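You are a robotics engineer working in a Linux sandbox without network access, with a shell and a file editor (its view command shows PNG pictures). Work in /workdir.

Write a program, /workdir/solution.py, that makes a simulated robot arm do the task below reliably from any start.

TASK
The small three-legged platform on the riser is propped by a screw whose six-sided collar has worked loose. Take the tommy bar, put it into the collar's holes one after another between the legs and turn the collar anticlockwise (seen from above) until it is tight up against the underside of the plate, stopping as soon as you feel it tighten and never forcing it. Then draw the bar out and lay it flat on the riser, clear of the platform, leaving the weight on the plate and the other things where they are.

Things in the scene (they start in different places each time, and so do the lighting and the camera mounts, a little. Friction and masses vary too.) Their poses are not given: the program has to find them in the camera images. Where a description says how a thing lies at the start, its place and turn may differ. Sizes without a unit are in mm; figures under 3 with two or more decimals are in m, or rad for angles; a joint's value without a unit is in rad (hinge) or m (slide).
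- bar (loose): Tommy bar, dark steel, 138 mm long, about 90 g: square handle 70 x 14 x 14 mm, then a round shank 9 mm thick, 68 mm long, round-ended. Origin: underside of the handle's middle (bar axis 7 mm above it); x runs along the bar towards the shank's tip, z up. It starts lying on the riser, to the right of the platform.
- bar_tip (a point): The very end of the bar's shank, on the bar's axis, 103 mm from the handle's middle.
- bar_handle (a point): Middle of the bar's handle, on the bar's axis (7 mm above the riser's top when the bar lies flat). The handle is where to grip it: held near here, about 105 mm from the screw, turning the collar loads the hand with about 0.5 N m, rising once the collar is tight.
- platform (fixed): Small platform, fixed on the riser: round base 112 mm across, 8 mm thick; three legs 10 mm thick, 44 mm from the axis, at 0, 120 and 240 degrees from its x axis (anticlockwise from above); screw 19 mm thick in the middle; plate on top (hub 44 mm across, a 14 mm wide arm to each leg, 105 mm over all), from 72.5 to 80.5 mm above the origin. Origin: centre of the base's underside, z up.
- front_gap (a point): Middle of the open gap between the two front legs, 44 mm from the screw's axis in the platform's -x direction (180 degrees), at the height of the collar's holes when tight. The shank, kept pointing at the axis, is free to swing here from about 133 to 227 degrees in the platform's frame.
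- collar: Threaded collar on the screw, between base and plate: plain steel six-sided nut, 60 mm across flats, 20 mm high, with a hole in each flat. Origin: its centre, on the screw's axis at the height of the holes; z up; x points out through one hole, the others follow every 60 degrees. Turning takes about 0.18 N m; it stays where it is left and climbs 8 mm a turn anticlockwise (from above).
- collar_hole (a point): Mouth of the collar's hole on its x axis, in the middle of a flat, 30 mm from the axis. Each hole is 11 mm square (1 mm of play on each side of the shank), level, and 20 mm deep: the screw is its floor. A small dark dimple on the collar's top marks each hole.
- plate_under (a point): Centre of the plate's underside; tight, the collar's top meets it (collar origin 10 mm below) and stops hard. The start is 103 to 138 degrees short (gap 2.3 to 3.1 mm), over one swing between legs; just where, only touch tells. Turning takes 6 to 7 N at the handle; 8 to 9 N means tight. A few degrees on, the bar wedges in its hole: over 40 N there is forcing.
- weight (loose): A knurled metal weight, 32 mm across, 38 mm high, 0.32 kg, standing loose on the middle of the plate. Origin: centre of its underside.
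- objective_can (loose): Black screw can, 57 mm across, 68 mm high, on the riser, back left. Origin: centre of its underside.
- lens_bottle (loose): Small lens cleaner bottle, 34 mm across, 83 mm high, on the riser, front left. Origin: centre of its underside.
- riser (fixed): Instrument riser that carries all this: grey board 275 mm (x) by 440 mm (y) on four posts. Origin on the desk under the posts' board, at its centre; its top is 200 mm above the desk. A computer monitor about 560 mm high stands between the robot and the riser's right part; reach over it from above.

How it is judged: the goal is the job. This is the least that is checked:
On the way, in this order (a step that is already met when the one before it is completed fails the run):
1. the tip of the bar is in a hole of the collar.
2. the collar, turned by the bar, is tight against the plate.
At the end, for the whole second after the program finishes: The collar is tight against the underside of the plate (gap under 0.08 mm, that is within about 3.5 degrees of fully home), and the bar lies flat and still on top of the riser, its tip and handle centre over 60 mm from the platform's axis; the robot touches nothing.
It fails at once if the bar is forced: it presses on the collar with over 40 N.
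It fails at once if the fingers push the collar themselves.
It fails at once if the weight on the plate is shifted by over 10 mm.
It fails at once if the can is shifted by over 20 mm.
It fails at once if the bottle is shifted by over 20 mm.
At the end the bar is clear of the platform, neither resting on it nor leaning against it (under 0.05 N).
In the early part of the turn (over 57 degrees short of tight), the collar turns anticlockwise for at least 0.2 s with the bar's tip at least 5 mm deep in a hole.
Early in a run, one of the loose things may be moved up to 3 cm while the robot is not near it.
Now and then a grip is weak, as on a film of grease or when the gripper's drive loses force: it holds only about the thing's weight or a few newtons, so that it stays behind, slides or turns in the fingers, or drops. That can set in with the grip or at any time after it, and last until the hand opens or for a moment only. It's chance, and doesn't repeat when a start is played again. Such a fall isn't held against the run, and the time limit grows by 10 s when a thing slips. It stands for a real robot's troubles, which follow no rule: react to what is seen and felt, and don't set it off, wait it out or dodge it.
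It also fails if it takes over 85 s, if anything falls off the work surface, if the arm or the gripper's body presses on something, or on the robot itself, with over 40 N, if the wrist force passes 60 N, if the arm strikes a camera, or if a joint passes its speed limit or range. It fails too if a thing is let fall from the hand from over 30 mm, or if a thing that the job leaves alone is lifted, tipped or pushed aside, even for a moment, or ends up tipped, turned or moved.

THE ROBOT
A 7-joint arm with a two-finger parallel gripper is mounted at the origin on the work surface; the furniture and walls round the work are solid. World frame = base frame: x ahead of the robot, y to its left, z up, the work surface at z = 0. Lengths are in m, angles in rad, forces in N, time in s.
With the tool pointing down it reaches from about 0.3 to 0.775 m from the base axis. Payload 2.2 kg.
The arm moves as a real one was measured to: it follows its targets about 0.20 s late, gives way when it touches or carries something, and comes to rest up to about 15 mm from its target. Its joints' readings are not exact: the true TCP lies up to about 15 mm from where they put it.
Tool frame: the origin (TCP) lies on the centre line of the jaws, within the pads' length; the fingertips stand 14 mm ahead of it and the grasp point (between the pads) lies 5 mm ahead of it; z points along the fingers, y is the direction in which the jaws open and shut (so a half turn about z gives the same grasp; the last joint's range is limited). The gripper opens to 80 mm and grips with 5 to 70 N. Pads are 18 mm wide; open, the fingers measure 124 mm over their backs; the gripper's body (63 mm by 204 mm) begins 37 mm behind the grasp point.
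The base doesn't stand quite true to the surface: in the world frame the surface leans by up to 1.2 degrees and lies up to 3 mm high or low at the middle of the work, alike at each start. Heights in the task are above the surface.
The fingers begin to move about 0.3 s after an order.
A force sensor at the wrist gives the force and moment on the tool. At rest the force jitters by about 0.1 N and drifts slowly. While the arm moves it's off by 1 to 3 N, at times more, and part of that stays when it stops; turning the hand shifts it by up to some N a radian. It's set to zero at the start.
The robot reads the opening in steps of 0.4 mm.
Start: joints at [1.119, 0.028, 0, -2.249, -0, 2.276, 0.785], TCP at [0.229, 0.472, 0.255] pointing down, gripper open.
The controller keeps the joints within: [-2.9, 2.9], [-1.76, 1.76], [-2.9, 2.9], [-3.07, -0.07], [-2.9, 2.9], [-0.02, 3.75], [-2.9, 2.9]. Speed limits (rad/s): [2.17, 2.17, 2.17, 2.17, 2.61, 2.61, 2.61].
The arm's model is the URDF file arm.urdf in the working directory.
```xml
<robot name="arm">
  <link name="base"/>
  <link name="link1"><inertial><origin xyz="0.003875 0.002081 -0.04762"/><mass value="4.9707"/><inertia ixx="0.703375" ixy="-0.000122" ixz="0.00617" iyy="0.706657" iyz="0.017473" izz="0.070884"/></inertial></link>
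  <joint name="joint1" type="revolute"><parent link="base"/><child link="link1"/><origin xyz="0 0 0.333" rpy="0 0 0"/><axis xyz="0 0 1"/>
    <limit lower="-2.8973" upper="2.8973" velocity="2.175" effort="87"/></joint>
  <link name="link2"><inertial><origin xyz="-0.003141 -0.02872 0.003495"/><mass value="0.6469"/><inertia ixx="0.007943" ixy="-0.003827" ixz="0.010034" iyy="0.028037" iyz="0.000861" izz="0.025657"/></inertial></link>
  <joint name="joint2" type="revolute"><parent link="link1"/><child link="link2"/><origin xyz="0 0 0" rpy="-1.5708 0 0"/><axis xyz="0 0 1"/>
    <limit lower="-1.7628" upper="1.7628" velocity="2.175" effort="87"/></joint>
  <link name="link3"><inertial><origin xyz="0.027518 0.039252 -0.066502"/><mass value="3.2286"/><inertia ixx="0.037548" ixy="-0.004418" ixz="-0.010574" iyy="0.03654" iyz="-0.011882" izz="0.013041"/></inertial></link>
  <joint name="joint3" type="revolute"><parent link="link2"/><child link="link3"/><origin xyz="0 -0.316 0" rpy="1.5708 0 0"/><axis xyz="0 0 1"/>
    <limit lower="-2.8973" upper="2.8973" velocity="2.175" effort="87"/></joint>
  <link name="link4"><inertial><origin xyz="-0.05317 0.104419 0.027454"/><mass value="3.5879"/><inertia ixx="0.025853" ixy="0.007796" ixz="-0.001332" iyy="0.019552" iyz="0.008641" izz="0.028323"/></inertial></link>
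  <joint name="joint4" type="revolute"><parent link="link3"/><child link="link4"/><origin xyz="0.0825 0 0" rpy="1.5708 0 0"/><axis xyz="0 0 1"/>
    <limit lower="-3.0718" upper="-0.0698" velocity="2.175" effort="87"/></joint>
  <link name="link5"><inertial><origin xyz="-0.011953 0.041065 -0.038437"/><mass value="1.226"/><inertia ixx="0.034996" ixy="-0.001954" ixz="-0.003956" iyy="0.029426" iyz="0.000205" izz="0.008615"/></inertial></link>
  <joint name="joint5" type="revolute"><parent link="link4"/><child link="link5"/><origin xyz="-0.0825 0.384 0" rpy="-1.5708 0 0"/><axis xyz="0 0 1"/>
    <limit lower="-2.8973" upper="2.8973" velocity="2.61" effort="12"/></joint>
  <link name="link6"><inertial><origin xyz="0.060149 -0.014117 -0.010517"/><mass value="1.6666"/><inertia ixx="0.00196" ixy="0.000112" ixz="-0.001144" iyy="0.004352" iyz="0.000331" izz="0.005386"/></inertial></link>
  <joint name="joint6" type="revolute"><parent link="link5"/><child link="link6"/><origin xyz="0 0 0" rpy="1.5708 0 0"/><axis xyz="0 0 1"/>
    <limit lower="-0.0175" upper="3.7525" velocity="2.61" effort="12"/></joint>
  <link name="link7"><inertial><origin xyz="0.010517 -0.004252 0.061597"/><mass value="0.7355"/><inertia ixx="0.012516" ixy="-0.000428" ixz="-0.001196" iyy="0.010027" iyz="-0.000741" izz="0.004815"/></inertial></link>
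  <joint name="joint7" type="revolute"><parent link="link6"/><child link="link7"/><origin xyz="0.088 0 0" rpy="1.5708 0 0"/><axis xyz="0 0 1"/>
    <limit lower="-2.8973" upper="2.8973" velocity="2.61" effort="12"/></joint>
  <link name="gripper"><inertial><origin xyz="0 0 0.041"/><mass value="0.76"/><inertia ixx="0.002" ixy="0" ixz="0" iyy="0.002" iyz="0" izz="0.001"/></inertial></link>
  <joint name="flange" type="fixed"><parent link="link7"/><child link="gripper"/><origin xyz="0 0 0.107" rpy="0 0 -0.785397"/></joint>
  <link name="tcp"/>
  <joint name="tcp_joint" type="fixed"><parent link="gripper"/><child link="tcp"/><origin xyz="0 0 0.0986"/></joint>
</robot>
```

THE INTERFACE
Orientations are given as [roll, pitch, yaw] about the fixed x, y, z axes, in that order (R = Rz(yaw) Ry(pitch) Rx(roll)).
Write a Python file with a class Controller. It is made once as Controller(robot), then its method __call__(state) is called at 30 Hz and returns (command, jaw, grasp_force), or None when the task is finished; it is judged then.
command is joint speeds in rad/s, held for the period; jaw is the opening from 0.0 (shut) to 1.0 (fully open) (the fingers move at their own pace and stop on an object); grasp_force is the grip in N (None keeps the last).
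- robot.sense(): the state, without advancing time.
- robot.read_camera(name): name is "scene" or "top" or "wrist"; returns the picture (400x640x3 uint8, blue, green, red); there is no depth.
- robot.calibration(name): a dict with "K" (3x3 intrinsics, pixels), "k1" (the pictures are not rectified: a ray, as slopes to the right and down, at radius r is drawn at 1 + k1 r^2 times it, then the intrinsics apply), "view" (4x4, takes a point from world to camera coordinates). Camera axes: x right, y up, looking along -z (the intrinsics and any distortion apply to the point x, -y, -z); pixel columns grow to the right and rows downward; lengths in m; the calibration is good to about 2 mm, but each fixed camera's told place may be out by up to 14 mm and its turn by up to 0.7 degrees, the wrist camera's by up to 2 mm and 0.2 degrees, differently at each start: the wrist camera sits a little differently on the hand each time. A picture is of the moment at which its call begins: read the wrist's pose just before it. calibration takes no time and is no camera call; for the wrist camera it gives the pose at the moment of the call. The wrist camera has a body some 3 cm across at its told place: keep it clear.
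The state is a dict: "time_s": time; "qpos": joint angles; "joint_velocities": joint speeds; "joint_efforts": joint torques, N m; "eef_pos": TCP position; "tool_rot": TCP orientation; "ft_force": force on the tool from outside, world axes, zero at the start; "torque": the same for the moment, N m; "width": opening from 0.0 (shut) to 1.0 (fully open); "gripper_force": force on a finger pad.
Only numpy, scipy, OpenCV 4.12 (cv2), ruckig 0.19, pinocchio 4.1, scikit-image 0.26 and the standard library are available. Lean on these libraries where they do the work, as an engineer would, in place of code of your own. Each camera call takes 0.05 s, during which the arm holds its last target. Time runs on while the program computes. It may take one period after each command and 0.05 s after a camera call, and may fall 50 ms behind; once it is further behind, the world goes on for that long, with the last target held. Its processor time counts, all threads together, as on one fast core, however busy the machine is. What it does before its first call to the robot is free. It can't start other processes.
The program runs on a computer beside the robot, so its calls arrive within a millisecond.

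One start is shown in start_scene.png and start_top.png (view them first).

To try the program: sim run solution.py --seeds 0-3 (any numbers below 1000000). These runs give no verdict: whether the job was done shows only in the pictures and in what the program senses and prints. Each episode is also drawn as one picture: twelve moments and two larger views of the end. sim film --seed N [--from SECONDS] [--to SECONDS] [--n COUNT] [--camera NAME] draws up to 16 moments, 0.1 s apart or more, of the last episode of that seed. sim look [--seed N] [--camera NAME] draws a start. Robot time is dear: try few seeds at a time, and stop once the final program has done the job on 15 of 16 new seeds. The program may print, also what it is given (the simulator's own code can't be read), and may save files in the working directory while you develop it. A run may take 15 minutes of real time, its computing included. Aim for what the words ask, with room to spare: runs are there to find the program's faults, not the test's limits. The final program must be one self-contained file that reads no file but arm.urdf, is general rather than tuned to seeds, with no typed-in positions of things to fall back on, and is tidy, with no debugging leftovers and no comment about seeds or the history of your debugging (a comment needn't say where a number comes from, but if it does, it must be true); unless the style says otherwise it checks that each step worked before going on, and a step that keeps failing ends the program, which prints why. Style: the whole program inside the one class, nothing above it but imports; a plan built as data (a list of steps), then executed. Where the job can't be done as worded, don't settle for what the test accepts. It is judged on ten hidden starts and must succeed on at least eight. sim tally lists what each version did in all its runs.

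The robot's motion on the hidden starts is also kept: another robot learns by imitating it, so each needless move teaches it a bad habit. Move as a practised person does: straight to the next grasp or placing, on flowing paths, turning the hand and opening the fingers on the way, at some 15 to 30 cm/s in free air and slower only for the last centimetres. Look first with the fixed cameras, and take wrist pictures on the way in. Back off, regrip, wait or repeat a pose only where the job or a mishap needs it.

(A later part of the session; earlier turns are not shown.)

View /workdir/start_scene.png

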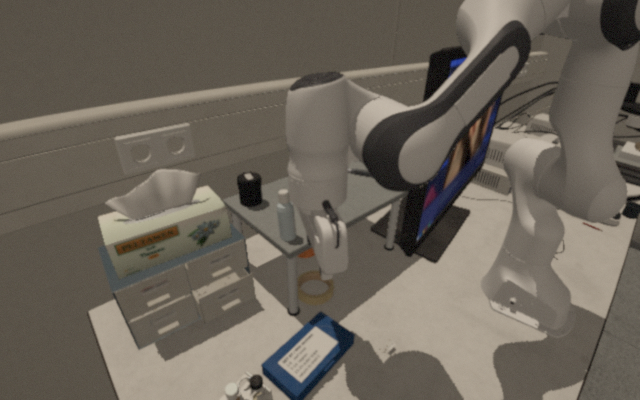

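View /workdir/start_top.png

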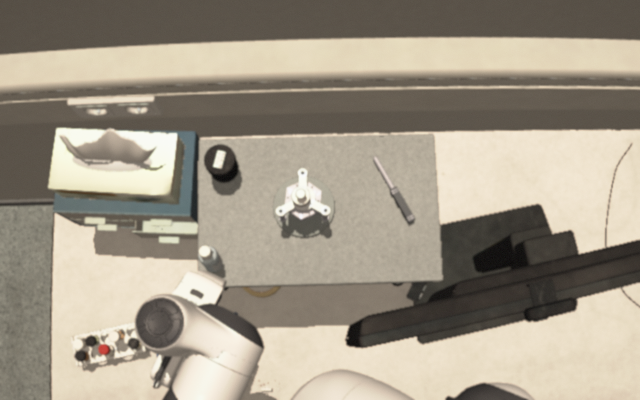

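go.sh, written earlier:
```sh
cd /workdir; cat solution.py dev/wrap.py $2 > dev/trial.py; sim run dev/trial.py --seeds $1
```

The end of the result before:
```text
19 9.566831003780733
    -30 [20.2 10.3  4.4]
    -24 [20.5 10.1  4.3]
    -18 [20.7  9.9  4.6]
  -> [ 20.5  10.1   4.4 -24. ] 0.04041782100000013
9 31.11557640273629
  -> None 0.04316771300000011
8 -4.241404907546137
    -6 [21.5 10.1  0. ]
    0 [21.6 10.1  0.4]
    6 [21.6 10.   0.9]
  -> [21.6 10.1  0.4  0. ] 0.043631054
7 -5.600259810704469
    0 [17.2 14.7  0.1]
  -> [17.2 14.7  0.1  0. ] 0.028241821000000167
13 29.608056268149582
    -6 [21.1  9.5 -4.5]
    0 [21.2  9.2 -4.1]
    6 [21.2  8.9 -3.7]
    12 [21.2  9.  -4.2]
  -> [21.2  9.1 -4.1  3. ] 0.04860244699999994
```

```bash
cd /workdir && cat > dev/e16.py <<'E'
from dev.ed import Ed
e=Ed()
e.between("        rolls = sorted(np.radians","    def _reach_hanging",'''        fits = [(*x, rolled) for rolled in np.radians(range(-45, 46, 5))
                if (x := self._fit_hanging(view, rolled)) is not None]
        if not fits:
            return None
        runs = np.split(fits, 1 + np.nonzero(np.diff(fits, axis=0)[:, 3] > np.radians(12))[0])
        return np.median(max(runs, key=len), axis=0)

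''')
e.rep('''        yield from self._until(self._move(0.7, **self._hanging(*found), hold=self._hold_at(self.GRIP_AHEAD)) - 0.1)
''','''        for share in (1, 0.67, 0.33, 0):
            grasp = dict(self._hanging(*found[:3], share * found[3]), hold=self._hold_at(self.GRIP_AHEAD))
            if self._monitor_room(self._pose(grasp)) > 0.004:
                break
        yield from self._until(self._move(0.7 + abs(found[3]), **grasp) - 0.1)
''')
e.rep("self._move(0.7, **self._at_hole(self.hole, self.TIP_IN), **self._latest())","self._move(0.9, **self._at_hole(self.hole, self.TIP_IN), **self._latest())")
e.save()
e=Ed('dev/wrap.py');e.rep("[1e3,57.3,57.3]","[1e3,57.3,57.3,57.3]");e.save()
E
python -m dev.e16; cat > dev/hD.py <<'E'
def hook2(s,st,c):
    t=st['time_s'];d=t-s.t0
    if not hasattr(s,'ev'): s.ev=[('_turn',1.7),('_change_hole',0),('_turn',2.4),('_lay_down',1.0)];s.weak=False
    if s.ev and s.step==s.ev[0][0] and d>s.ev[0][1]:
        k=s.ev.pop(0)[0];print('   >>>',k,round(t,1))
        if k!='_change_hole': s.weak=True
    if s.weak and c[1]>.2: s.weak=False
    return (c[0],c[1],5.) if s.weak else c
E
sh dev/go.sh 2 dev/hD.py && python -m dev.show 20 8 60
```

```text
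seed 2: ran (42.23 s, 0.07 s of it while the program computed)
  peaks (forces smoothed over 0.04 s; joint_speed as a share of its limit): {'wrist_N': 10.11, 'joint_speed': 0.67}
  printed:
       see_bar 3.4 True [  23.2 -121.8    6.8] 24.3 room 58
       see_bar 4.1 True [  23.4 -122.3    6.9] 24.4 room 58
       >>> _turn 11.2
    turn: the grip has gone weak; recovering.
       hanging [21.2 10.1 -0.7  0. ]
       >>> _change_hole 18.5
       >>> _turn 23.3
    turn: the grip has gone weak; recovering.
       hanging [21.2 10.  -0.6  0. ]
       >>> _lay_down 37.0
    lay_down: the grip has gone weak; recovering.
       see_bar 40.8 True [  24.6 -143.     6.9] 17.4 room 81
    Done: the collar is tight after 112 degrees and the bar is laid down.
    0.0_survey(0) 0.1_set_out(0) 3.4_reach(0) 5.1_grip(0) 5.8_carry(0) 8.4_insert(0) 9.5_turn(-0) 11.3_hang_up(24) 12.6_let_go(23) 13.0_reach_hanging(23) 14.3_grip(23) 14.9_level_bar(23) 15.8_turn(23) 17.8_withdraw(48) 18.4_change_hole(48) 19.7_insert(48) 20.9_turn(48) 23.3_hang_up(85) 24.6_let_go(85) 25.0_reach_hanging(85) 26.4_grip(85) 27.0_level_bar(85) 27.9_turn(85) 29.9_withdraw(106) 30.5_change_hole(106) 31.9_insert(106) 33.0_turn(106) 35.3_withdraw(113) 36.0_lay_down(112) 40.8_check_end(112) 40.8_check_end(112)
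    shifts 6.2:0.01,0.02 7.3:-0.01,0.25 7.8:-0.01,0.04 9.5:0.01,-0.15 11.3:0.13,1.25 12.1:0.07,0.10 17.8:0.10,0.18 18.4:0.21,-0.13 19.4:0.21,0.34 20.9:0.23,0.16 23.4:0.00,1.06 24.1:-0.20,-0.41 29.9:0.09,0.57 30.5:0.22,-0.04 31.6:0.20,0.60 33.0:0.23,0.33 35.3:0.23,0.36 36.0:0.22,0.12
    collar 2.7:0[28.5,28.2,27.9] 3.0:28[0.2,-0.1,-0.1,1.2,0.4] 3.2:28[-0.1,-0.2,0.5,1.6] 6.2:28[] 7.3:28[0.0,0.2,0.4,-0.3,1.5] 7.8:28[-0.1] 9.5:*28[-0.2] 11.3:*-8[-0.5] 12.1:*-9[-0.2] 17.8:*17[-0.8] 18.4:*16[-0.0] 19.4:16[] 20.9:*16[0.1,0.4,-1.0] 23.4:*-7[-1.9] 24.1:*-8[1.8] 29.9:*17[-2.2] 30.5:*15[0.1] 31.6:15[] 33.0:*15[0.5,0.2,-0.6] 35.3:*25[-3.9,-3.7,-4.1] 36.0:*21[-0.4]
    hold [87.8 -0.4 10.9 -1.8  0. ] cal [ -0.1   0.2   0.6   0.5  -0.    0.3  -0.6   0.4  -0.3   0.9  -1.4  -0.6   1.1   0.1  -0.3 -13.2  -2.9   1.5   4.3   0.2] [443.3 231.9 201.5]
    innov 2.5:3/91.6 2.7:3/1.5 3.0:3/1.4 3.2:3/1.5 7.3:3/5.0 7.8:1/4.4 9.5:1/1.4 11.3:1/1.6 12.1:2/3.8 17.8:1/1.1 18.4:1/0.9 20.9:1/0.4 23.4:2/3.1 24.1:2/1.1 29.9:1/0.5 30.5:1/0.1 33.0:1/0.6 35.3:1/1.7 36.0:1/0.8
    swing [ 26.  -25.  -48.5  16.7] loose {'can': array([ 88., 192.]), 'bottle': array([-75., 199.])} monitor [210.2 212.8] [ 11.1 -99.4]
    saved 20
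seed 2 drawn, picture: /workdir/pics/film_24_2.png
1 run
```

View /workdir/dev/t.png

```bash
cd /workdir && sed -n '640,1200p' solution.py
```

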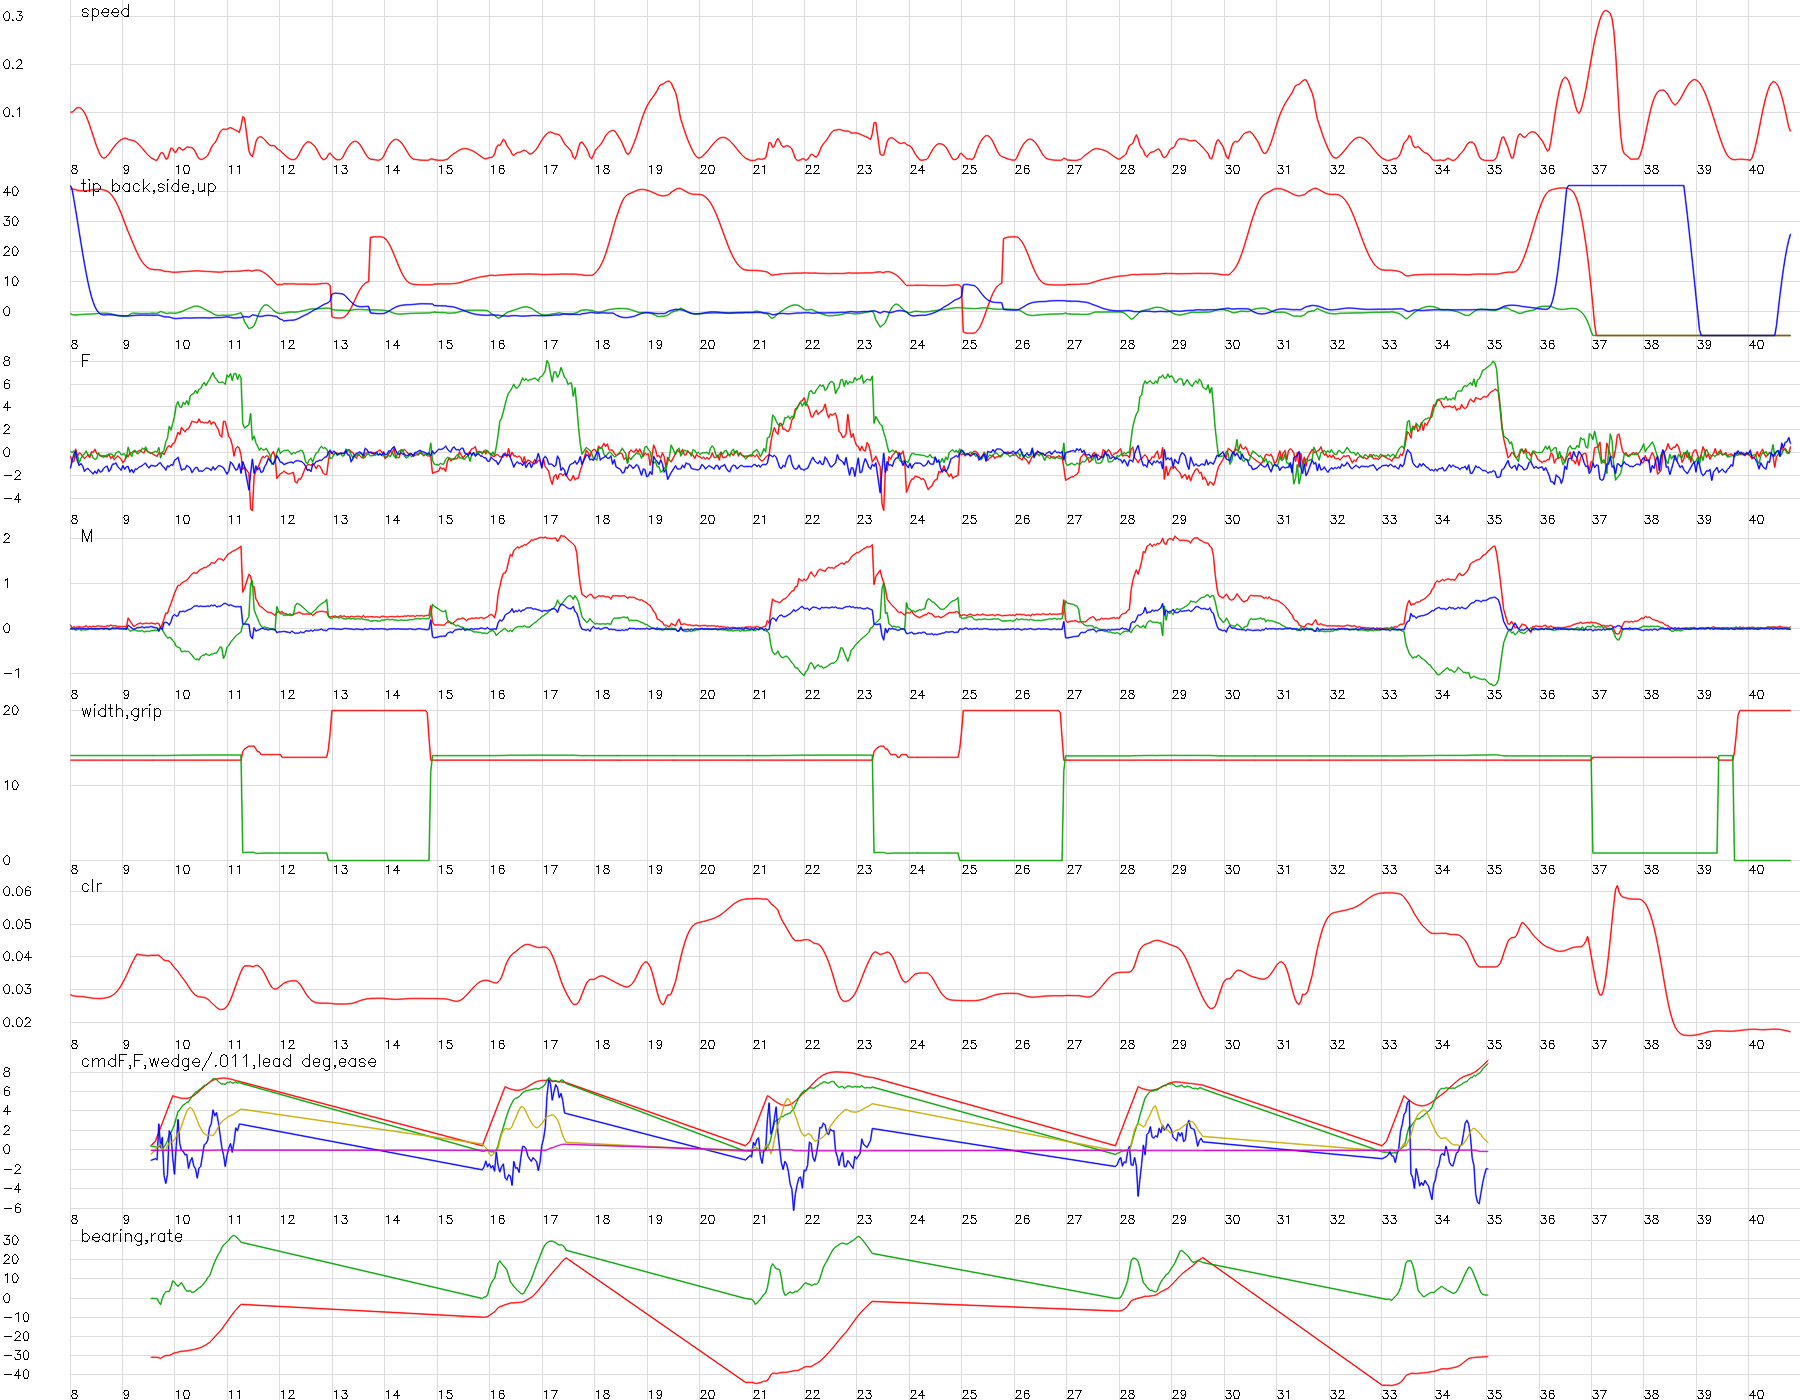

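```text
                c["aim"] = c["aim"] + self._smooth(1 - abs(2 * u - 1)) * bow
                rooms.append(self._monitor_room(self._pose(c)))
            if min(rooms) > enough:
                break
        self._move(duration / 2, delay, aim=start["aim"] + bow)
        self._move(duration / 2, delay + duration / 2, aim=start["aim"])
        return self._move(duration, delay, **goal)

    def _raised(self, point, height=None):
        return np.r_[point[:2], self.axis[2] + (self.CARRY_HEIGHT if height is None else height)]

    # ------------------------------------------------------------------ steps

    def _survey(self):
        """Finds the things with the top camera."""
        view = self._picture("top", self._told_pose("top"))
        found = self._find_legs(view, self._under_camera(view, self.RISER_TOP + self.PLATE_TOP), (0.3, 0.45), 0.001)
        if found is None:
            raise self.Impasse("the platform is not to be seen")
        self.top_axis = np.r_[found[0][:2], self.RISER_TOP]
        self.cal = self.prior = np.r_[self.ARM_ERRORS, np.zeros(6), self.top_axis, found[1], 0.004]
        bar = self._find_bar(view, self.axis + [0, -0.17, self.BAR_HALF], 0.14)
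        if bar is None:
            raise self.Impasse("the bar is not to be seen")
        self.bar = bar[0] - self.axis, bar[1]
        end, way = self._find_monitor(view)
        self.monitor = end - self.axis[:2], way
        self._see_loose_things(view)
        self._take_over_arm()
        yield from self._tick()

    def _take_over_arm(self):
        """Starts the coordinates and the servo from where the arm stands."""
        self.state = self.robot.sense()
        q, hold = self.state["qpos"], self._hold_at(self.GRIP_AHEAD)
        told = pin.SE3(pin.rpy.rpyToMatrix(self.state["tool_rot"]), self.state["eef_pos"])
        self.wrist_mount = (self._told_pose("wrist") * told).inverse()
        self.goal = self._over(told.act(np.array([0, 0, hold[2]])), self.state["tool_rot"][2], hold)
        self.goal.update(elbow=0.0, arm=np.zeros(9))
        self.shoulder_start, self.target = q[:2], q
        self.history, self.period = deque([(self.now - self.DT, q)], 8), self.DT

    def _see_loose_things(self, view):
        """Where the can and the bottle stand, from the platform's axis."""
        axis = self.top_axis[:2]
        can = self._find_can(view, axis + self.loose.get("can", [-0.02, 0.13]), 0.04 if "can" in self.loose else 0.13)
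        if can is not None:
            self.loose["can"] = can - axis
        others = [axis + 0.7 * (head - self.axis)[:2] for head in self._leg_heads(self.cal)]
        others += [axis + self.loose["can"]] if "can" in self.loose else []
        near, half = (self.loose["bottle"], 0.055) if "bottle" in self.loose else ([-0.09, 0.13], 0.1)
        bottle = self._find_bottle(view, axis + near, half, others)
        if bottle is not None:
            self.loose["bottle"] = bottle - axis

    def _set_out(self):
        """Rises and crosses over the platform to the bar, while the elbow swings out round the monitor's end."""
        grasp, self.opening = self._choose_place(self.bar)
        for third in range(3):
            self._move(1.2, 0.6 * third, elbow=(third + 1) / 3)
        self._move(1.0, aim=self._raised(self.goal["aim"], self.CARRY_HEIGHT + 0.02), arm=self.cal[:9])
        via = np.clip(grasp["aim"][0], self.axis[0] - 0.06, self.axis[0] - 0.02), self.axis[1]
        self._move(2.8, 0.5, aim=np.r_[via, self.goal["aim"][2]], heading=grasp["heading"])
        self.arrival = self._move(1.9, 2.1, aim=np.r_[grasp["aim"][:2], self.goal["aim"][2]])
        while self.now < self.arrival - 0.85:
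            if np.linalg.norm(self.state["eef_pos"][:2] - via) < 0.09:
                yield from self._watch_platform()
            yield from self._until(self.now + 0.17)
        if len(self.sightings) < 2 or self._holes() is None:
            raise self.Mishap("the wrist camera has not made out the platform and the collar")

    def _tip_frame(self, middle, heading):
        return pin.SE3(pin.rpy.rpyToMatrix(0, 0, heading), middle + self.HANDLE_TO_TIP * self._ahead(heading))

    def _bar_by_stripes(self, view, middle, heading):
        """The pose of a bar that lies flat close to this one, or None.

        It follows from the stripes on the handle, whose spacing also tells their distance from the camera.
        """
        camera = view.from_work.inverse().translation
        for reach in (0.012, 0.004):
            frame = self._tip_frame(middle, heading)
            shifts = [self._find_stripes(view, frame, end, reach, 0.8 * reach) for end in (1, -1)]
            if any(shift is None for shift in shifts):
                return None
            front, rear = (middle + frame.rotation @ (shift + [end * self.HANDLE_TO_STRIPES, 0, self.BAR_HALF])
                           for shift, end in zip(shifts, (1, -1)))
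            scale = 2 * self.HANDLE_TO_STRIPES / max(np.linalg.norm(front - rear), 0.01)
            ray = (front + rear) / 2 - camera
            excess = camera[2] + scale * ray[2] - self.axis[2] - 2 * self.BAR_HALF
            if abs(excess) > 0.012:
                return None
            top = self.axis[2] + 2 * self.BAR_HALF + np.clip(excess / 2, -0.0007, 0.002)
            middle = camera + ray * (top - camera[2]) / ray[2] - [0, 0, self.BAR_HALF]
            heading = np.angle((front - rear) @ [1, 1j, 0])
        return middle - self.axis, heading

    def _see_bar(self, view, reach=0.045, turn=30):
        """Looks for the lying bar within reach and turn degrees of its last pose; tells whether it is found."""
        centre = self._raised(self.axis + self.bar[0], self.BAR_HALF)
        for heading in self.bar[1] + np.radians(sorted(range(-turn, turn + 1, 10), key=abs)):
            frame = self._tip_frame(centre, heading)
            shift = self._find_stripes(view, frame, 0, reach, reach)
            if shift is None:
                continue
            for end in (1, -1):
                middle = centre + frame.rotation @ (shift - [end * self.HANDLE_TO_STRIPES, 0, 0])
                pose = self._bar_by_stripes(view, middle, heading)
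                if pose is not None:
                    self.bar = pose
                    return True
        return False

    def _reach(self):
        """Comes down astride the handle, looking at it on the way."""
        yield from self._until(self.arrival - 0.7)
        self._see_bar((yield from self._look()))
        grasp, self.opening = self._choose_place(self.bar)
        rest = 0.6 + np.linalg.norm((grasp["aim"] - self.goal["aim"])[:2]) / 0.1
        self._move(rest, **{**grasp, "aim": np.r_[grasp["aim"][:2], self.goal["aim"][2]]}, arm=self.cal[:9])
        end = self._move(1.5, max(rest - 0.8, 0), aim=grasp["aim"])
        yield from self._until(end - 0.85)
        if not self._see_bar((yield from self._look())):
            self._brake()
            yield from self._until(self.now + 0.4)
            if not self._see_bar((yield from self._look())):
                raise self.Mishap("the bar is not where it was seen")
        grasp, self.opening = self._choose_place(self.bar)
        if np.linalg.norm(grasp["aim"] - self.goal["aim"]) > 0.01:
            self._brake()
            self._move(0.7, **{**grasp, "aim": np.r_[grasp["aim"][:2], self.goal["aim"][2]]})
            end = self._move(1.0, 0.4, aim=grasp["aim"])
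        self._move(0.6, **grasp)
        yield from self._until(end - 0.25)
        self.opening = 0.0
        if self.home is None:
            self.home = self.bar
            yield from self._until(end + 0.1)
            self._see_loose_things(self._picture("top", self._told_pose("top")))
            yield from self._tick()
            self._choose_swing()

    def _grip(self):
        """Grips the handle and measures where it has come to lie in the hand."""
        self.opening, self.grip_force, ordered = 0.0, self.GRIP_FORCE, self.now
        while self.state["gripper_force"] < 0.8 * self.GRIP_FORCE or self.width > 0.017:
            if self.width < self.EMPTY:
                raise self.Mishap("the fingers have closed on nothing")
            if self.now > ordered + 1.3:
                raise self.Slip("the fingers do not grip the handle firmly")
            yield from self._tick()
        yield from self._tick()
        if self.state["gripper_force"] < 0.995 * self.GRIP_FORCE:
            # Friction bears a part of the grip: the bar is caught a little askew, and settles if the grip is eased.
            for self.grip_force in (self.LIGHT_GRIP, self.GRIP_FORCE):
                yield from self._until(self.now + 0.15)
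        view = yield from self._look()
        meant, tip = self._pose(self.goal) * self._held(self.goal["hold"]), self._tip()
        askew = np.cross(meant.rotation[:, 0], tip.rotation[:, 0])[2]
        frame = pin.SE3(pin.rpy.rpyToMatrix(0, 0, askew) @ meant.rotation, meant.translation)
        shift = self._find_stripes(view, frame, 1, 0.02, 0.004)
        if shift is None or self.width < self.EMPTY:
            raise self.Mishap("the handle is not between the fingers")
        self.tip_in_camera = view.from_work * frame * pin.SE3(np.eye(3), shift)
        self.grip_width, self.holding, self.slipping = self.width, True, False

    def _shift_in_hand(self, view):
        """How far the bar seems to have moved since it was gripped, or None if it is not to be seen."""
        return self._find_stripes(view._replace(from_work=pin.SE3.Identity()), self.tip_in_camera, 1, 0.03, 0.002)

    def _check_hold(self):
        """Looks at the platform and at the bar in the hand; a doubtful picture is taken again."""
        for _ in range(2):
            shift = self._shift_in_hand((yield from self._watch_platform()))
            if shift is not None and abs(shift[0]) < 0.00055:
                self.tip_in_camera = self.tip_in_camera * pin.SE3(np.eye(3), shift * [0, 0.3, 0])
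                return
        raise self.Slip("the bar has moved in the fingers")

    def _next_hole(self, slack=np.radians(3)):
        """The heading of the hole that leaves the longest swing; it may lie outside the chosen range by slack."""
        first = self.first_heading - slack
        return first + (self._holes() - first) % self.HOLE_STEP

    def _aim_anew(self, height=None):
        """Steers the tip to the hole as it is known now, or to a better one; returns the time at which that is done."""
        heading = self.goal["heading"] + self._wrap(self._holes() - self.goal["heading"], self.HOLE_STEP)
        if not self.first_heading - np.radians(3) < heading < self.last_heading + np.radians(1):
            heading = self._next_hole()
        duration = 0.55 + abs(heading - self.goal["heading"])
        return self._move(duration, **self._at_hole(heading, self.TIP_OUT, height), **self._latest())

    def _carry(self):
        """Lifts the bar and brings its tip before a hole."""
        heading = self._next_hole(np.radians(1.5))
        self._move(1.0, aim=self._raised(self.goal["aim"]))
        end = self._transfer(0.45, **self._at_hole(heading, 0.02, self.CARRY_HEIGHT), **self._latest())
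        for time in (self.now + 0.4, end - 0.55):
            yield from self._until(time)
            yield from self._check_hold()
        self._aim_anew(self.CARRY_HEIGHT)
        end = self._move(1.25, aim=self.axis + [0, 0, self._hole_height()])
        yield from self._until(end - 0.75)
        yield from self._check_hold()
        yield from self._until(max(self._aim_anew(), end) - 0.15)

    def _felt(self, turn):
        """The force and the moment on the bar since the last zeroing, in the axes of turn."""
        return (self.load - self.zero).reshape(2, 3) @ turn

    def _depth(self):
        """How far the tip is past the hole's mouth."""
        tip = self._tip()
        return self.MOUTH_RADIUS - (self.axis - tip.translation)[:2] @ tip.rotation[:2, 0]

    def _insert(self):
        """Slides the tip in, yielding to the hole's edges."""
        self.hole = self.goal["heading"]
        turn = pin.rpy.rpyToMatrix(0, 0, self.hole)
        end = self._move(1.1, back=self.TIP_IN)
        yield from self._until(self.now + 0.3)
        self.zero, self.touching = self.load.copy(), True
        while self.now < end or (self._depth() < 0.014 and self.now < end + 0.5):
            yield from self._tick()
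            force = self._felt(turn)[0]
            give = (force - np.clip(force, -1.2, 1.2)) * [0, 1, 1]
            self.goal["aim"] = self.goal["aim"] + turn @ give * 0.003 * self.DT
            if force[0] < -10:
                break
        yield from self._check_hold()
        if self._depth() < 0.012:
            raise self.Mishap("the bar has not gone into the hole")
        self.misses = 0

    def _mouth(self):
        """The point of the bar that is in the hole's mouth, and the heading from there to the axis."""
        tip = self._tip()
        mouth = tip.translation - tip.rotation[:, 0] * self._depth()
        return mouth, np.angle((self.axis - mouth) @ [1, 1j, 0])

    def _turn(self):
        """Pushes the collar round with a metered force until the swing ends or the collar stops.

        The bar is to bear on the hole's mouth only. A moment about the mouth means that the tip bears too,
        which multiplies the forces in the hole, so the hand is turned until that moment is gone.
        """
        began, finish = self.now, self.last_heading + self.HOLE_LAG
        height = self.goal["aim"][2] - self.axis[2] - self._hole_height()
        aside = (self.goal["aim"] - self.axis) * [1, 1, 0]
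        pace = deque([self.goal["heading"]] * 5, 5)
        track = deque(maxlen=8)
        force = rate = lag = ease = 0.0
        while True:
            mouth, bearing = self._mouth()
            self._note_hole(max(bearing - self.HOLE_LAG, self.hole))
            track.append(bearing)
            moving = (track[-1] - track[0]) / (len(track) * self.DT)
            hand = self._hand(self.state["qpos"], self.cal)
            felt, moment = self._felt(hand.rotation * [1, -1, -1])
            wedge = felt[1] * hand.actInv(mouth)[0] - moment[2]
            level = self._felt(pin.rpy.rpyToMatrix(0, 0, bearing))[0]
            effort = level[1]
            if moving > 0.2 and self.now > began + 1:
                self.efforts.append(effort)
            limit = max(np.median(self.efforts[-30:] or [0]) + 2.5, 8.5 if wedge > -0.05 else 12)
            if self.turned < self.LEAST_TURN - np.radians(10):
                limit = 13
            stopped = moving < 0.1 and (effort > limit or wedge > 0.25)
            hindered = force > max(effort + 6, 10)
            if stopped or hindered or bearing > finish - 0.005:
                break

            wanted = np.radians(32 if self.turned < self.LEAST_TURN - 0.25 else 22)
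            rate = min(rate + 1.2 * self.DT * (self.now > began + 0.3), wanted, 0.12 + 3 * (finish - bearing))
            if self.now < began + 0.44:
                pace[-1] += 0.3 * max(bearing - pace[-1], 0)
            leash = bearing + rate * self.LAG + 0.04 - pace[-1]
            pace.append(pace[-1] + np.clip(0.3 * leash, 0, rate * self.DT))
            force += self.DT * (14 if self.now < began + 0.44 else 65 * (pace[0] - bearing))
            lag += 0.3 * (pace[0] - bearing - lag)
            ease = np.clip(ease + 1.2 * self.DT * (wedge - np.clip(wedge, -0.04, 0.04)), -0.05, 0.1)
            height += 0.002 * self.DT * (level[2] - np.clip(level[2], -2, 2))
            aside *= 0.93
            heading = pace[-1] - lag - ease
            aim = aside + self.MOUTH_RADIUS * (self._ahead(heading) - self._ahead(pace[-1]))
            self.goal.update(heading=heading, aim=self.axis + aim + [0, 0, self._hole_height() + height])
            yield from self._tick(push=(force * self._ahead(bearing - np.pi / 2), mouth))

        self._move(0.3, heading=self.hole + 0.02, aim=np.r_[self.axis[:2], self.goal["aim"][2]])
        for share in np.linspace(0.85, 0, 7):
            yield from self._tick(push=(share * force * self._ahead(bearing - np.pi / 2), mouth))
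        yield from self._check_hold()
        if stopped and self.turned < self.LEAST_TURN - np.radians(10):
            raise self.Mishap("the collar sticks before it can be tight")
        self.tight = stopped

    def _withdraw(self):
        self._move(0.3, heading=self.hole)
        end = self._move(0.8, back=self.TIP_OUT)
        yield from self._until(end - 0.2)
        yield from self._check_hold()
        self.touching, self.hole = False, None

    def _change_hole(self):
        if self.turned > self.MOST_TURN + np.radians(25):
            raise self.Impasse("the collar turns on and on without tightening")
        end = self._move(1.25 + 0.45 * self.lean, **self._at_hole(self._next_hole(), self.TIP_OUT), **self._latest())
        yield from self._until(end - 0.45)
        yield from self._check_hold()
        yield from self._until(end - 0.15)

    def _lay_down(self):
        """Lays the bar about where it lay at first, lets go and rises."""
        latest = self._latest()
        place, opening = self._choose_place(self.home, latest["hold"])
        wait = 0.0
        if np.linalg.norm((self._pose(place).translation - self._pose(self.goal).translation)[:2]) > 0.03:
            self._move(0.8, aim=self._raised(self.goal["aim"]))
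            wait = self._transfer(0.45, **{**place, **latest, "aim": self._raised(place["aim"])}) - 0.6 - self.now
        end = self._move(1.45, wait, **place)
        yield from self._until(end - 0.7)
        self.zero, self.touching = self.load.copy(), True
        while self.now < end - 0.15 or (self._tip().translation[2] > place["aim"][2] + 0.012 and self.now < end + 0.5):
            if self._felt(np.eye(3))[0, 2] > 3:
                self.slipping, self.grip_force = True, self.LIGHT_GRIP
            yield from self._tick()
        self.opening, self.holding, self.touching = opening, False, False
        yield from self._until(self.now + 0.5)
        ahead = self.HANDLE_TO_TIP - place["hold"][0]
        self.bar = place["aim"] - ahead * self._ahead(place["heading"]) - self.axis, place["heading"]
        self.arrival = self._move(0.9, aim=self._raised(place["aim"], 0.09)) + 0.7
        yield from self._until(self.arrival - 0.7)

    def _check_end(self):
        if not self.tight:
            raise self.Impasse("the collar has not come tight")
        if not self._see_bar((yield from self._look())) or self._bar_room(*self.bar) < 0.004:
            raise self.Mishap("the bar does not lie flat and clear of the platform")
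        print(f"Done: the collar is tight after {np.degrees(self.turned):.0f} degrees and the bar is laid down.")

    # ------------------------------------------------------------------ steps after a mishap

    def _back_off(self):
        """Comes out of the hole, or away from the collar's flat to try a little higher, lower or aside."""
        end = self._move(0.7, back=self.TIP_OUT)
        yield from self._until(end)
        self.touching, self.hole = False, None
        heading = self._next_hole()
        up, left = ((0.0035, 0), (-0.0035, 0), (0, 0.0035), (0, -0.0035))[self.misses % 4]
        self.misses += 1
        goal = self._at_hole(heading, self.TIP_OUT, self._hole_height() + up)
        goal["aim"] = goal["aim"] + left * self._ahead(heading + np.pi / 2)
        yield from self._until(self._move(0.5 + abs(heading - self.goal["heading"]), **goal, **self._latest()))

    def _hover(self):
        """Looks at the platform with the hand at rest."""
        self._move(1.0, elbow=1.0)
        for place in ([-0.04, -0.03, 0], [-0.03, 0.01, 0]):
            yield from self._until(self._move(1.2, aim=self._raised(self.axis + place, self.CARRY_HEIGHT + 0.02)) + 0.2)
            yield from self._watch_platform()
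        if len(self.sightings) < 2 or self._holes() is None:
            raise self.Mishap("the wrist camera has not made out the platform and the collar")

    def _let_go(self):
        self.opening, self.holding, ordered = max(self.opening, 0.032), False, self.now
        while self.width < 0.02 and self.now < ordered + 1:
            yield from self._tick()

    def _slid(self):
        """How far the bar is seen to have slid forward in the fingers."""
        shift = self._shift_in_hand((yield from self._watch_platform(np.radians(20))))
        return 0.0 if shift is None else shift[0]

    def _hanging(self, depth, pitch, askew=0.0, rolled=0.0):
        """The coordinates of a bar that rests on the lower edge of the hole's mouth."""
        mouth = self.axis + [0, 0, self._hole_height() - self.HOLE_PLAY] - self.MOUTH_RADIUS * self._ahead(self.hole)
        aim = mouth + self.MOUTH_RADIUS * pin.rpy.rpyToMatrix(0, -pitch, self.hole + askew)[:, 0]
        roll = self._tilt(self.lean, self.hole)[0] + rolled
        return dict(aim=aim, heading=self.hole + askew, back=self.MOUTH_RADIUS - depth, lean=0.0, roll=roll, pitch=pitch)

    def _hang_up(self):
        """Pushes the slipping bar home and lowers its handle, held lightly, until the hole bears it."""
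        slid = yield from self._slid()
        home = self.HOLE_DEPTH + 0.003 - slid
        if self._depth() + slid > 0.004:
            self.grip_force = self.LIGHT_GRIP
            yield from self._until(self._move(0.7, **self._hanging(home, 0.0)))
            slid = yield from self._slid()
        if self._depth() + slid < 0.01:
            self.grip_force = self.GRIP_FORCE
            yield from self._until(self._move(0.7, back=self.TIP_OUT + max(slid, 0)) - 0.2)
            self.touching, self.hole = False, None
            raise self.Slip("the bar is loose in the fingers, outside the hole")
        yield from self._until(self._move(0.7, **self._hanging(home, self.SAG)) - 0.2)

    def _fit_hanging(self, view, rolled):
        """The depth, pitch and skew of a bar that hangs in the hole, rolled by this much, or None if none does."""
        stripes = np.array([[end * self.HANDLE_TO_STRIPES - self.HANDLE_TO_TIP, 0, self.BAR_HALF] for end in (1, -1)])

        def frame(x):
            return self._pose({**self.goal, **self._hanging(*x, rolled)}) * self._held(self.goal["hold"])

        def pixels(x, shifts=0.0):
            return self._project(view._replace(from_work=view.from_work * frame(x)), stripes + shifts).ravel()

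        x = np.array([self.HOLE_DEPTH, self.SAG, 0])
        for reach in (0.02, 0.004):
            shifts = [self._find_stripes(view, frame(x), end, reach, 0.6 * reach) for end in (1, -1)]
            if any(shift is None for shift in shifts):
                return None
            seen = pixels(x, np.array(shifts))
            fit = least_squares(lambda x: pixels(x) - seen, x, x_scale=[0.001, 0.02, 0.02], max_nfev=6)
            x = fit.x
        return x if np.abs(fit.fun).max() < 3 and 0.01 < x[0] < 0.025 and -0.1 < x[1] < 0.45 else None

    def _see_hanging(self, view):
        """The depth, pitch, skew and roll of the hanging bar: the middle of the longest run of rolls that fit."""
        fits = [(*x, rolled) for rolled in np.radians(range(-45, 46, 5))
                if (x := self._fit_hanging(view, rolled)) is not None]
        if not fits:
            return None
        runs = np.split(fits, 1 + np.nonzero(np.diff(fits, axis=0)[:, 3] > np.radians(12))[0])
        return np.median(max(runs, key=len), axis=0)

    def _reach_hanging(self):
        """Looks at the bar that hangs in the hole and sets the open hand astride its handle."""
        self.touching = False
        end = self._move(0.6, **self._hanging(self.HOLE_DEPTH, 0.7 * self.SAG), hold=self._hold_at(0.0))
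        yield from self._until(end + 0.1)
        found = self._see_hanging((yield from self._look()))
        if found is None:
            self.hole = None
            raise self.Mishap("the bar does not hang in the hole")
        for share in (1, 0.67, 0.33, 0):
            grasp = dict(self._hanging(*found[:3], share * found[3]), hold=self._hold_at(self.GRIP_AHEAD))
            if self._monitor_room(self._pose(grasp)) > 0.004:
                break
        yield from self._until(self._move(0.7 + abs(found[3]), **grasp) - 0.1)
        self.zero = self.load - [0, 0, self.BAR_WEIGHT, 0, 0, 0]

    def _level_bar(self):
        self.touching = True
        yield from self._until(self._move(0.9, **self._at_hole(self.hole, self.TIP_IN), **self._latest()))

    def _search(self):
        """Looks for the bar under the hand, and then round its first place."""
        self.opening, self.touching, self.hole = 0.05, False, None
        middle, heading = self.home or self.bar
        hold = self._hold_at(self.GRIP_AHEAD)
        end = self._move(0.9, aim=self._raised(self.goal["aim"]), pitch=0.0, hold=hold)
        for last in (False, True):
            yield from self._until(end + 0.1)
            view = yield from self._look()
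            self.bar = self.state["eef_pos"] - self.axis, self.goal["heading"]
            if self._see_bar(view, 0.11, 80):
                return
            yield from self._tick()
            if not last:
                end = self._transfer(0.0, **self._over(self._raised(self.axis + middle), heading, hold))
        raise self.Impasse("the bar is not to be found on the riser")

    def _approach(self):
        grasp, self.opening = self._choose_place(self.bar)
        self.arrival = self._transfer(0.0, **{**grasp, "aim": self._raised(grasp["aim"])}, arm=self.cal[:9]) + 0.4
        yield from self._tick()

    def _draw_clear(self):
        """Draws a bar that lies at the platform out from under the collar and the plate."""
        self._move(0.4, aim=self.goal["aim"] + [0, 0, 0.008])
        reach = np.linalg.norm((self._tip().translation - self.axis)[:2])
        yield from self._until(self._move(0.7, back=self.goal["back"] + max(self.BASE_RADIUS - reach, 0)) - 0.2)

    # ------------------------------------------------------------------ the plan

    def _plan(self, start, left=()):
        """The steps from the named start to the end of the job; left is what remains of the plan before."""
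        swing = [self._insert, self._turn, self._withdraw]
        ending = [self._lay_down, self._check_end]
        rest = [self._change_hole, *swing] * 6 + ending
        job = [self._reach, self._grip, self._carry, *swing, *rest]
        regrip = [self._let_go, self._reach_hanging, self._grip, self._level_bar, *swing[1:], *rest]
        afresh = ending if self.tight else [self._lay_down, *job]
        return deque({
            "beginning": [self._survey, self._set_out, *job],
            "unseen": [self._hover, self._approach, *job],
            "missed": [self._back_off, *swing, *rest],
            "weak at once": [self._let_go, self._grip, *left],
            "slipped in the hole": [self._hang_up, *regrip],
            "left in the hole": regrip,
            "slipped in the hand": afresh,
            "lost": [self._let_go, self._search],
            "found": [self._check_end] if self.tight else [self._approach, *job],
            "found at the platform": [self._approach, self._reach, self._grip, self._draw_clear, *afresh],
        }[start])

    def _next_start(self, step, mishap):
        """Where to take the job up again after step has failed."""
        slip = isinstance(mishap, self.Slip)
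        if step in (self._set_out, self._hover):
            return "unseen"
        if self.hole is not None and not self.holding:
            return "left in the hole"
        if self.hole is not None:
            return "slipped in the hole" if slip else "missed"
        if self.holding:
            return "slipped in the hand"
        return "weak at once" if step == self._grip and slip else "lost"

    def _execute(self):
        """Runs the plan, passing over the swings that prove needless and planning anew after a mishap."""
        plan, failures = self._plan("beginning"), Counter()
        tightening = (self._carry, self._change_hole, self._insert, self._turn)
        while plan:
            step = plan.popleft()
            if (step in tightening and self.tight) or (step == self._withdraw and self.hole is None):
                continue
            try:
                yield from step()
                if step == self._search:
                    plan = self._plan("found" if self._bar_room(*self.bar) > 0.004 else "found at the platform")
            except self.Mishap as mishap:
                failures[step] += 1
                hopeless = isinstance(mishap, self.Impasse) or failures[step] == self.MOST_FAILURES
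                print(f"{step.__name__.strip('_')}: {mishap};", "giving up." if hopeless else "recovering.")
                if hopeless:
                    return
                self._brake()
                self.slipping |= isinstance(mishap, self.Slip)
                plan = self._plan(self._next_start(step, mishap), plan)
```

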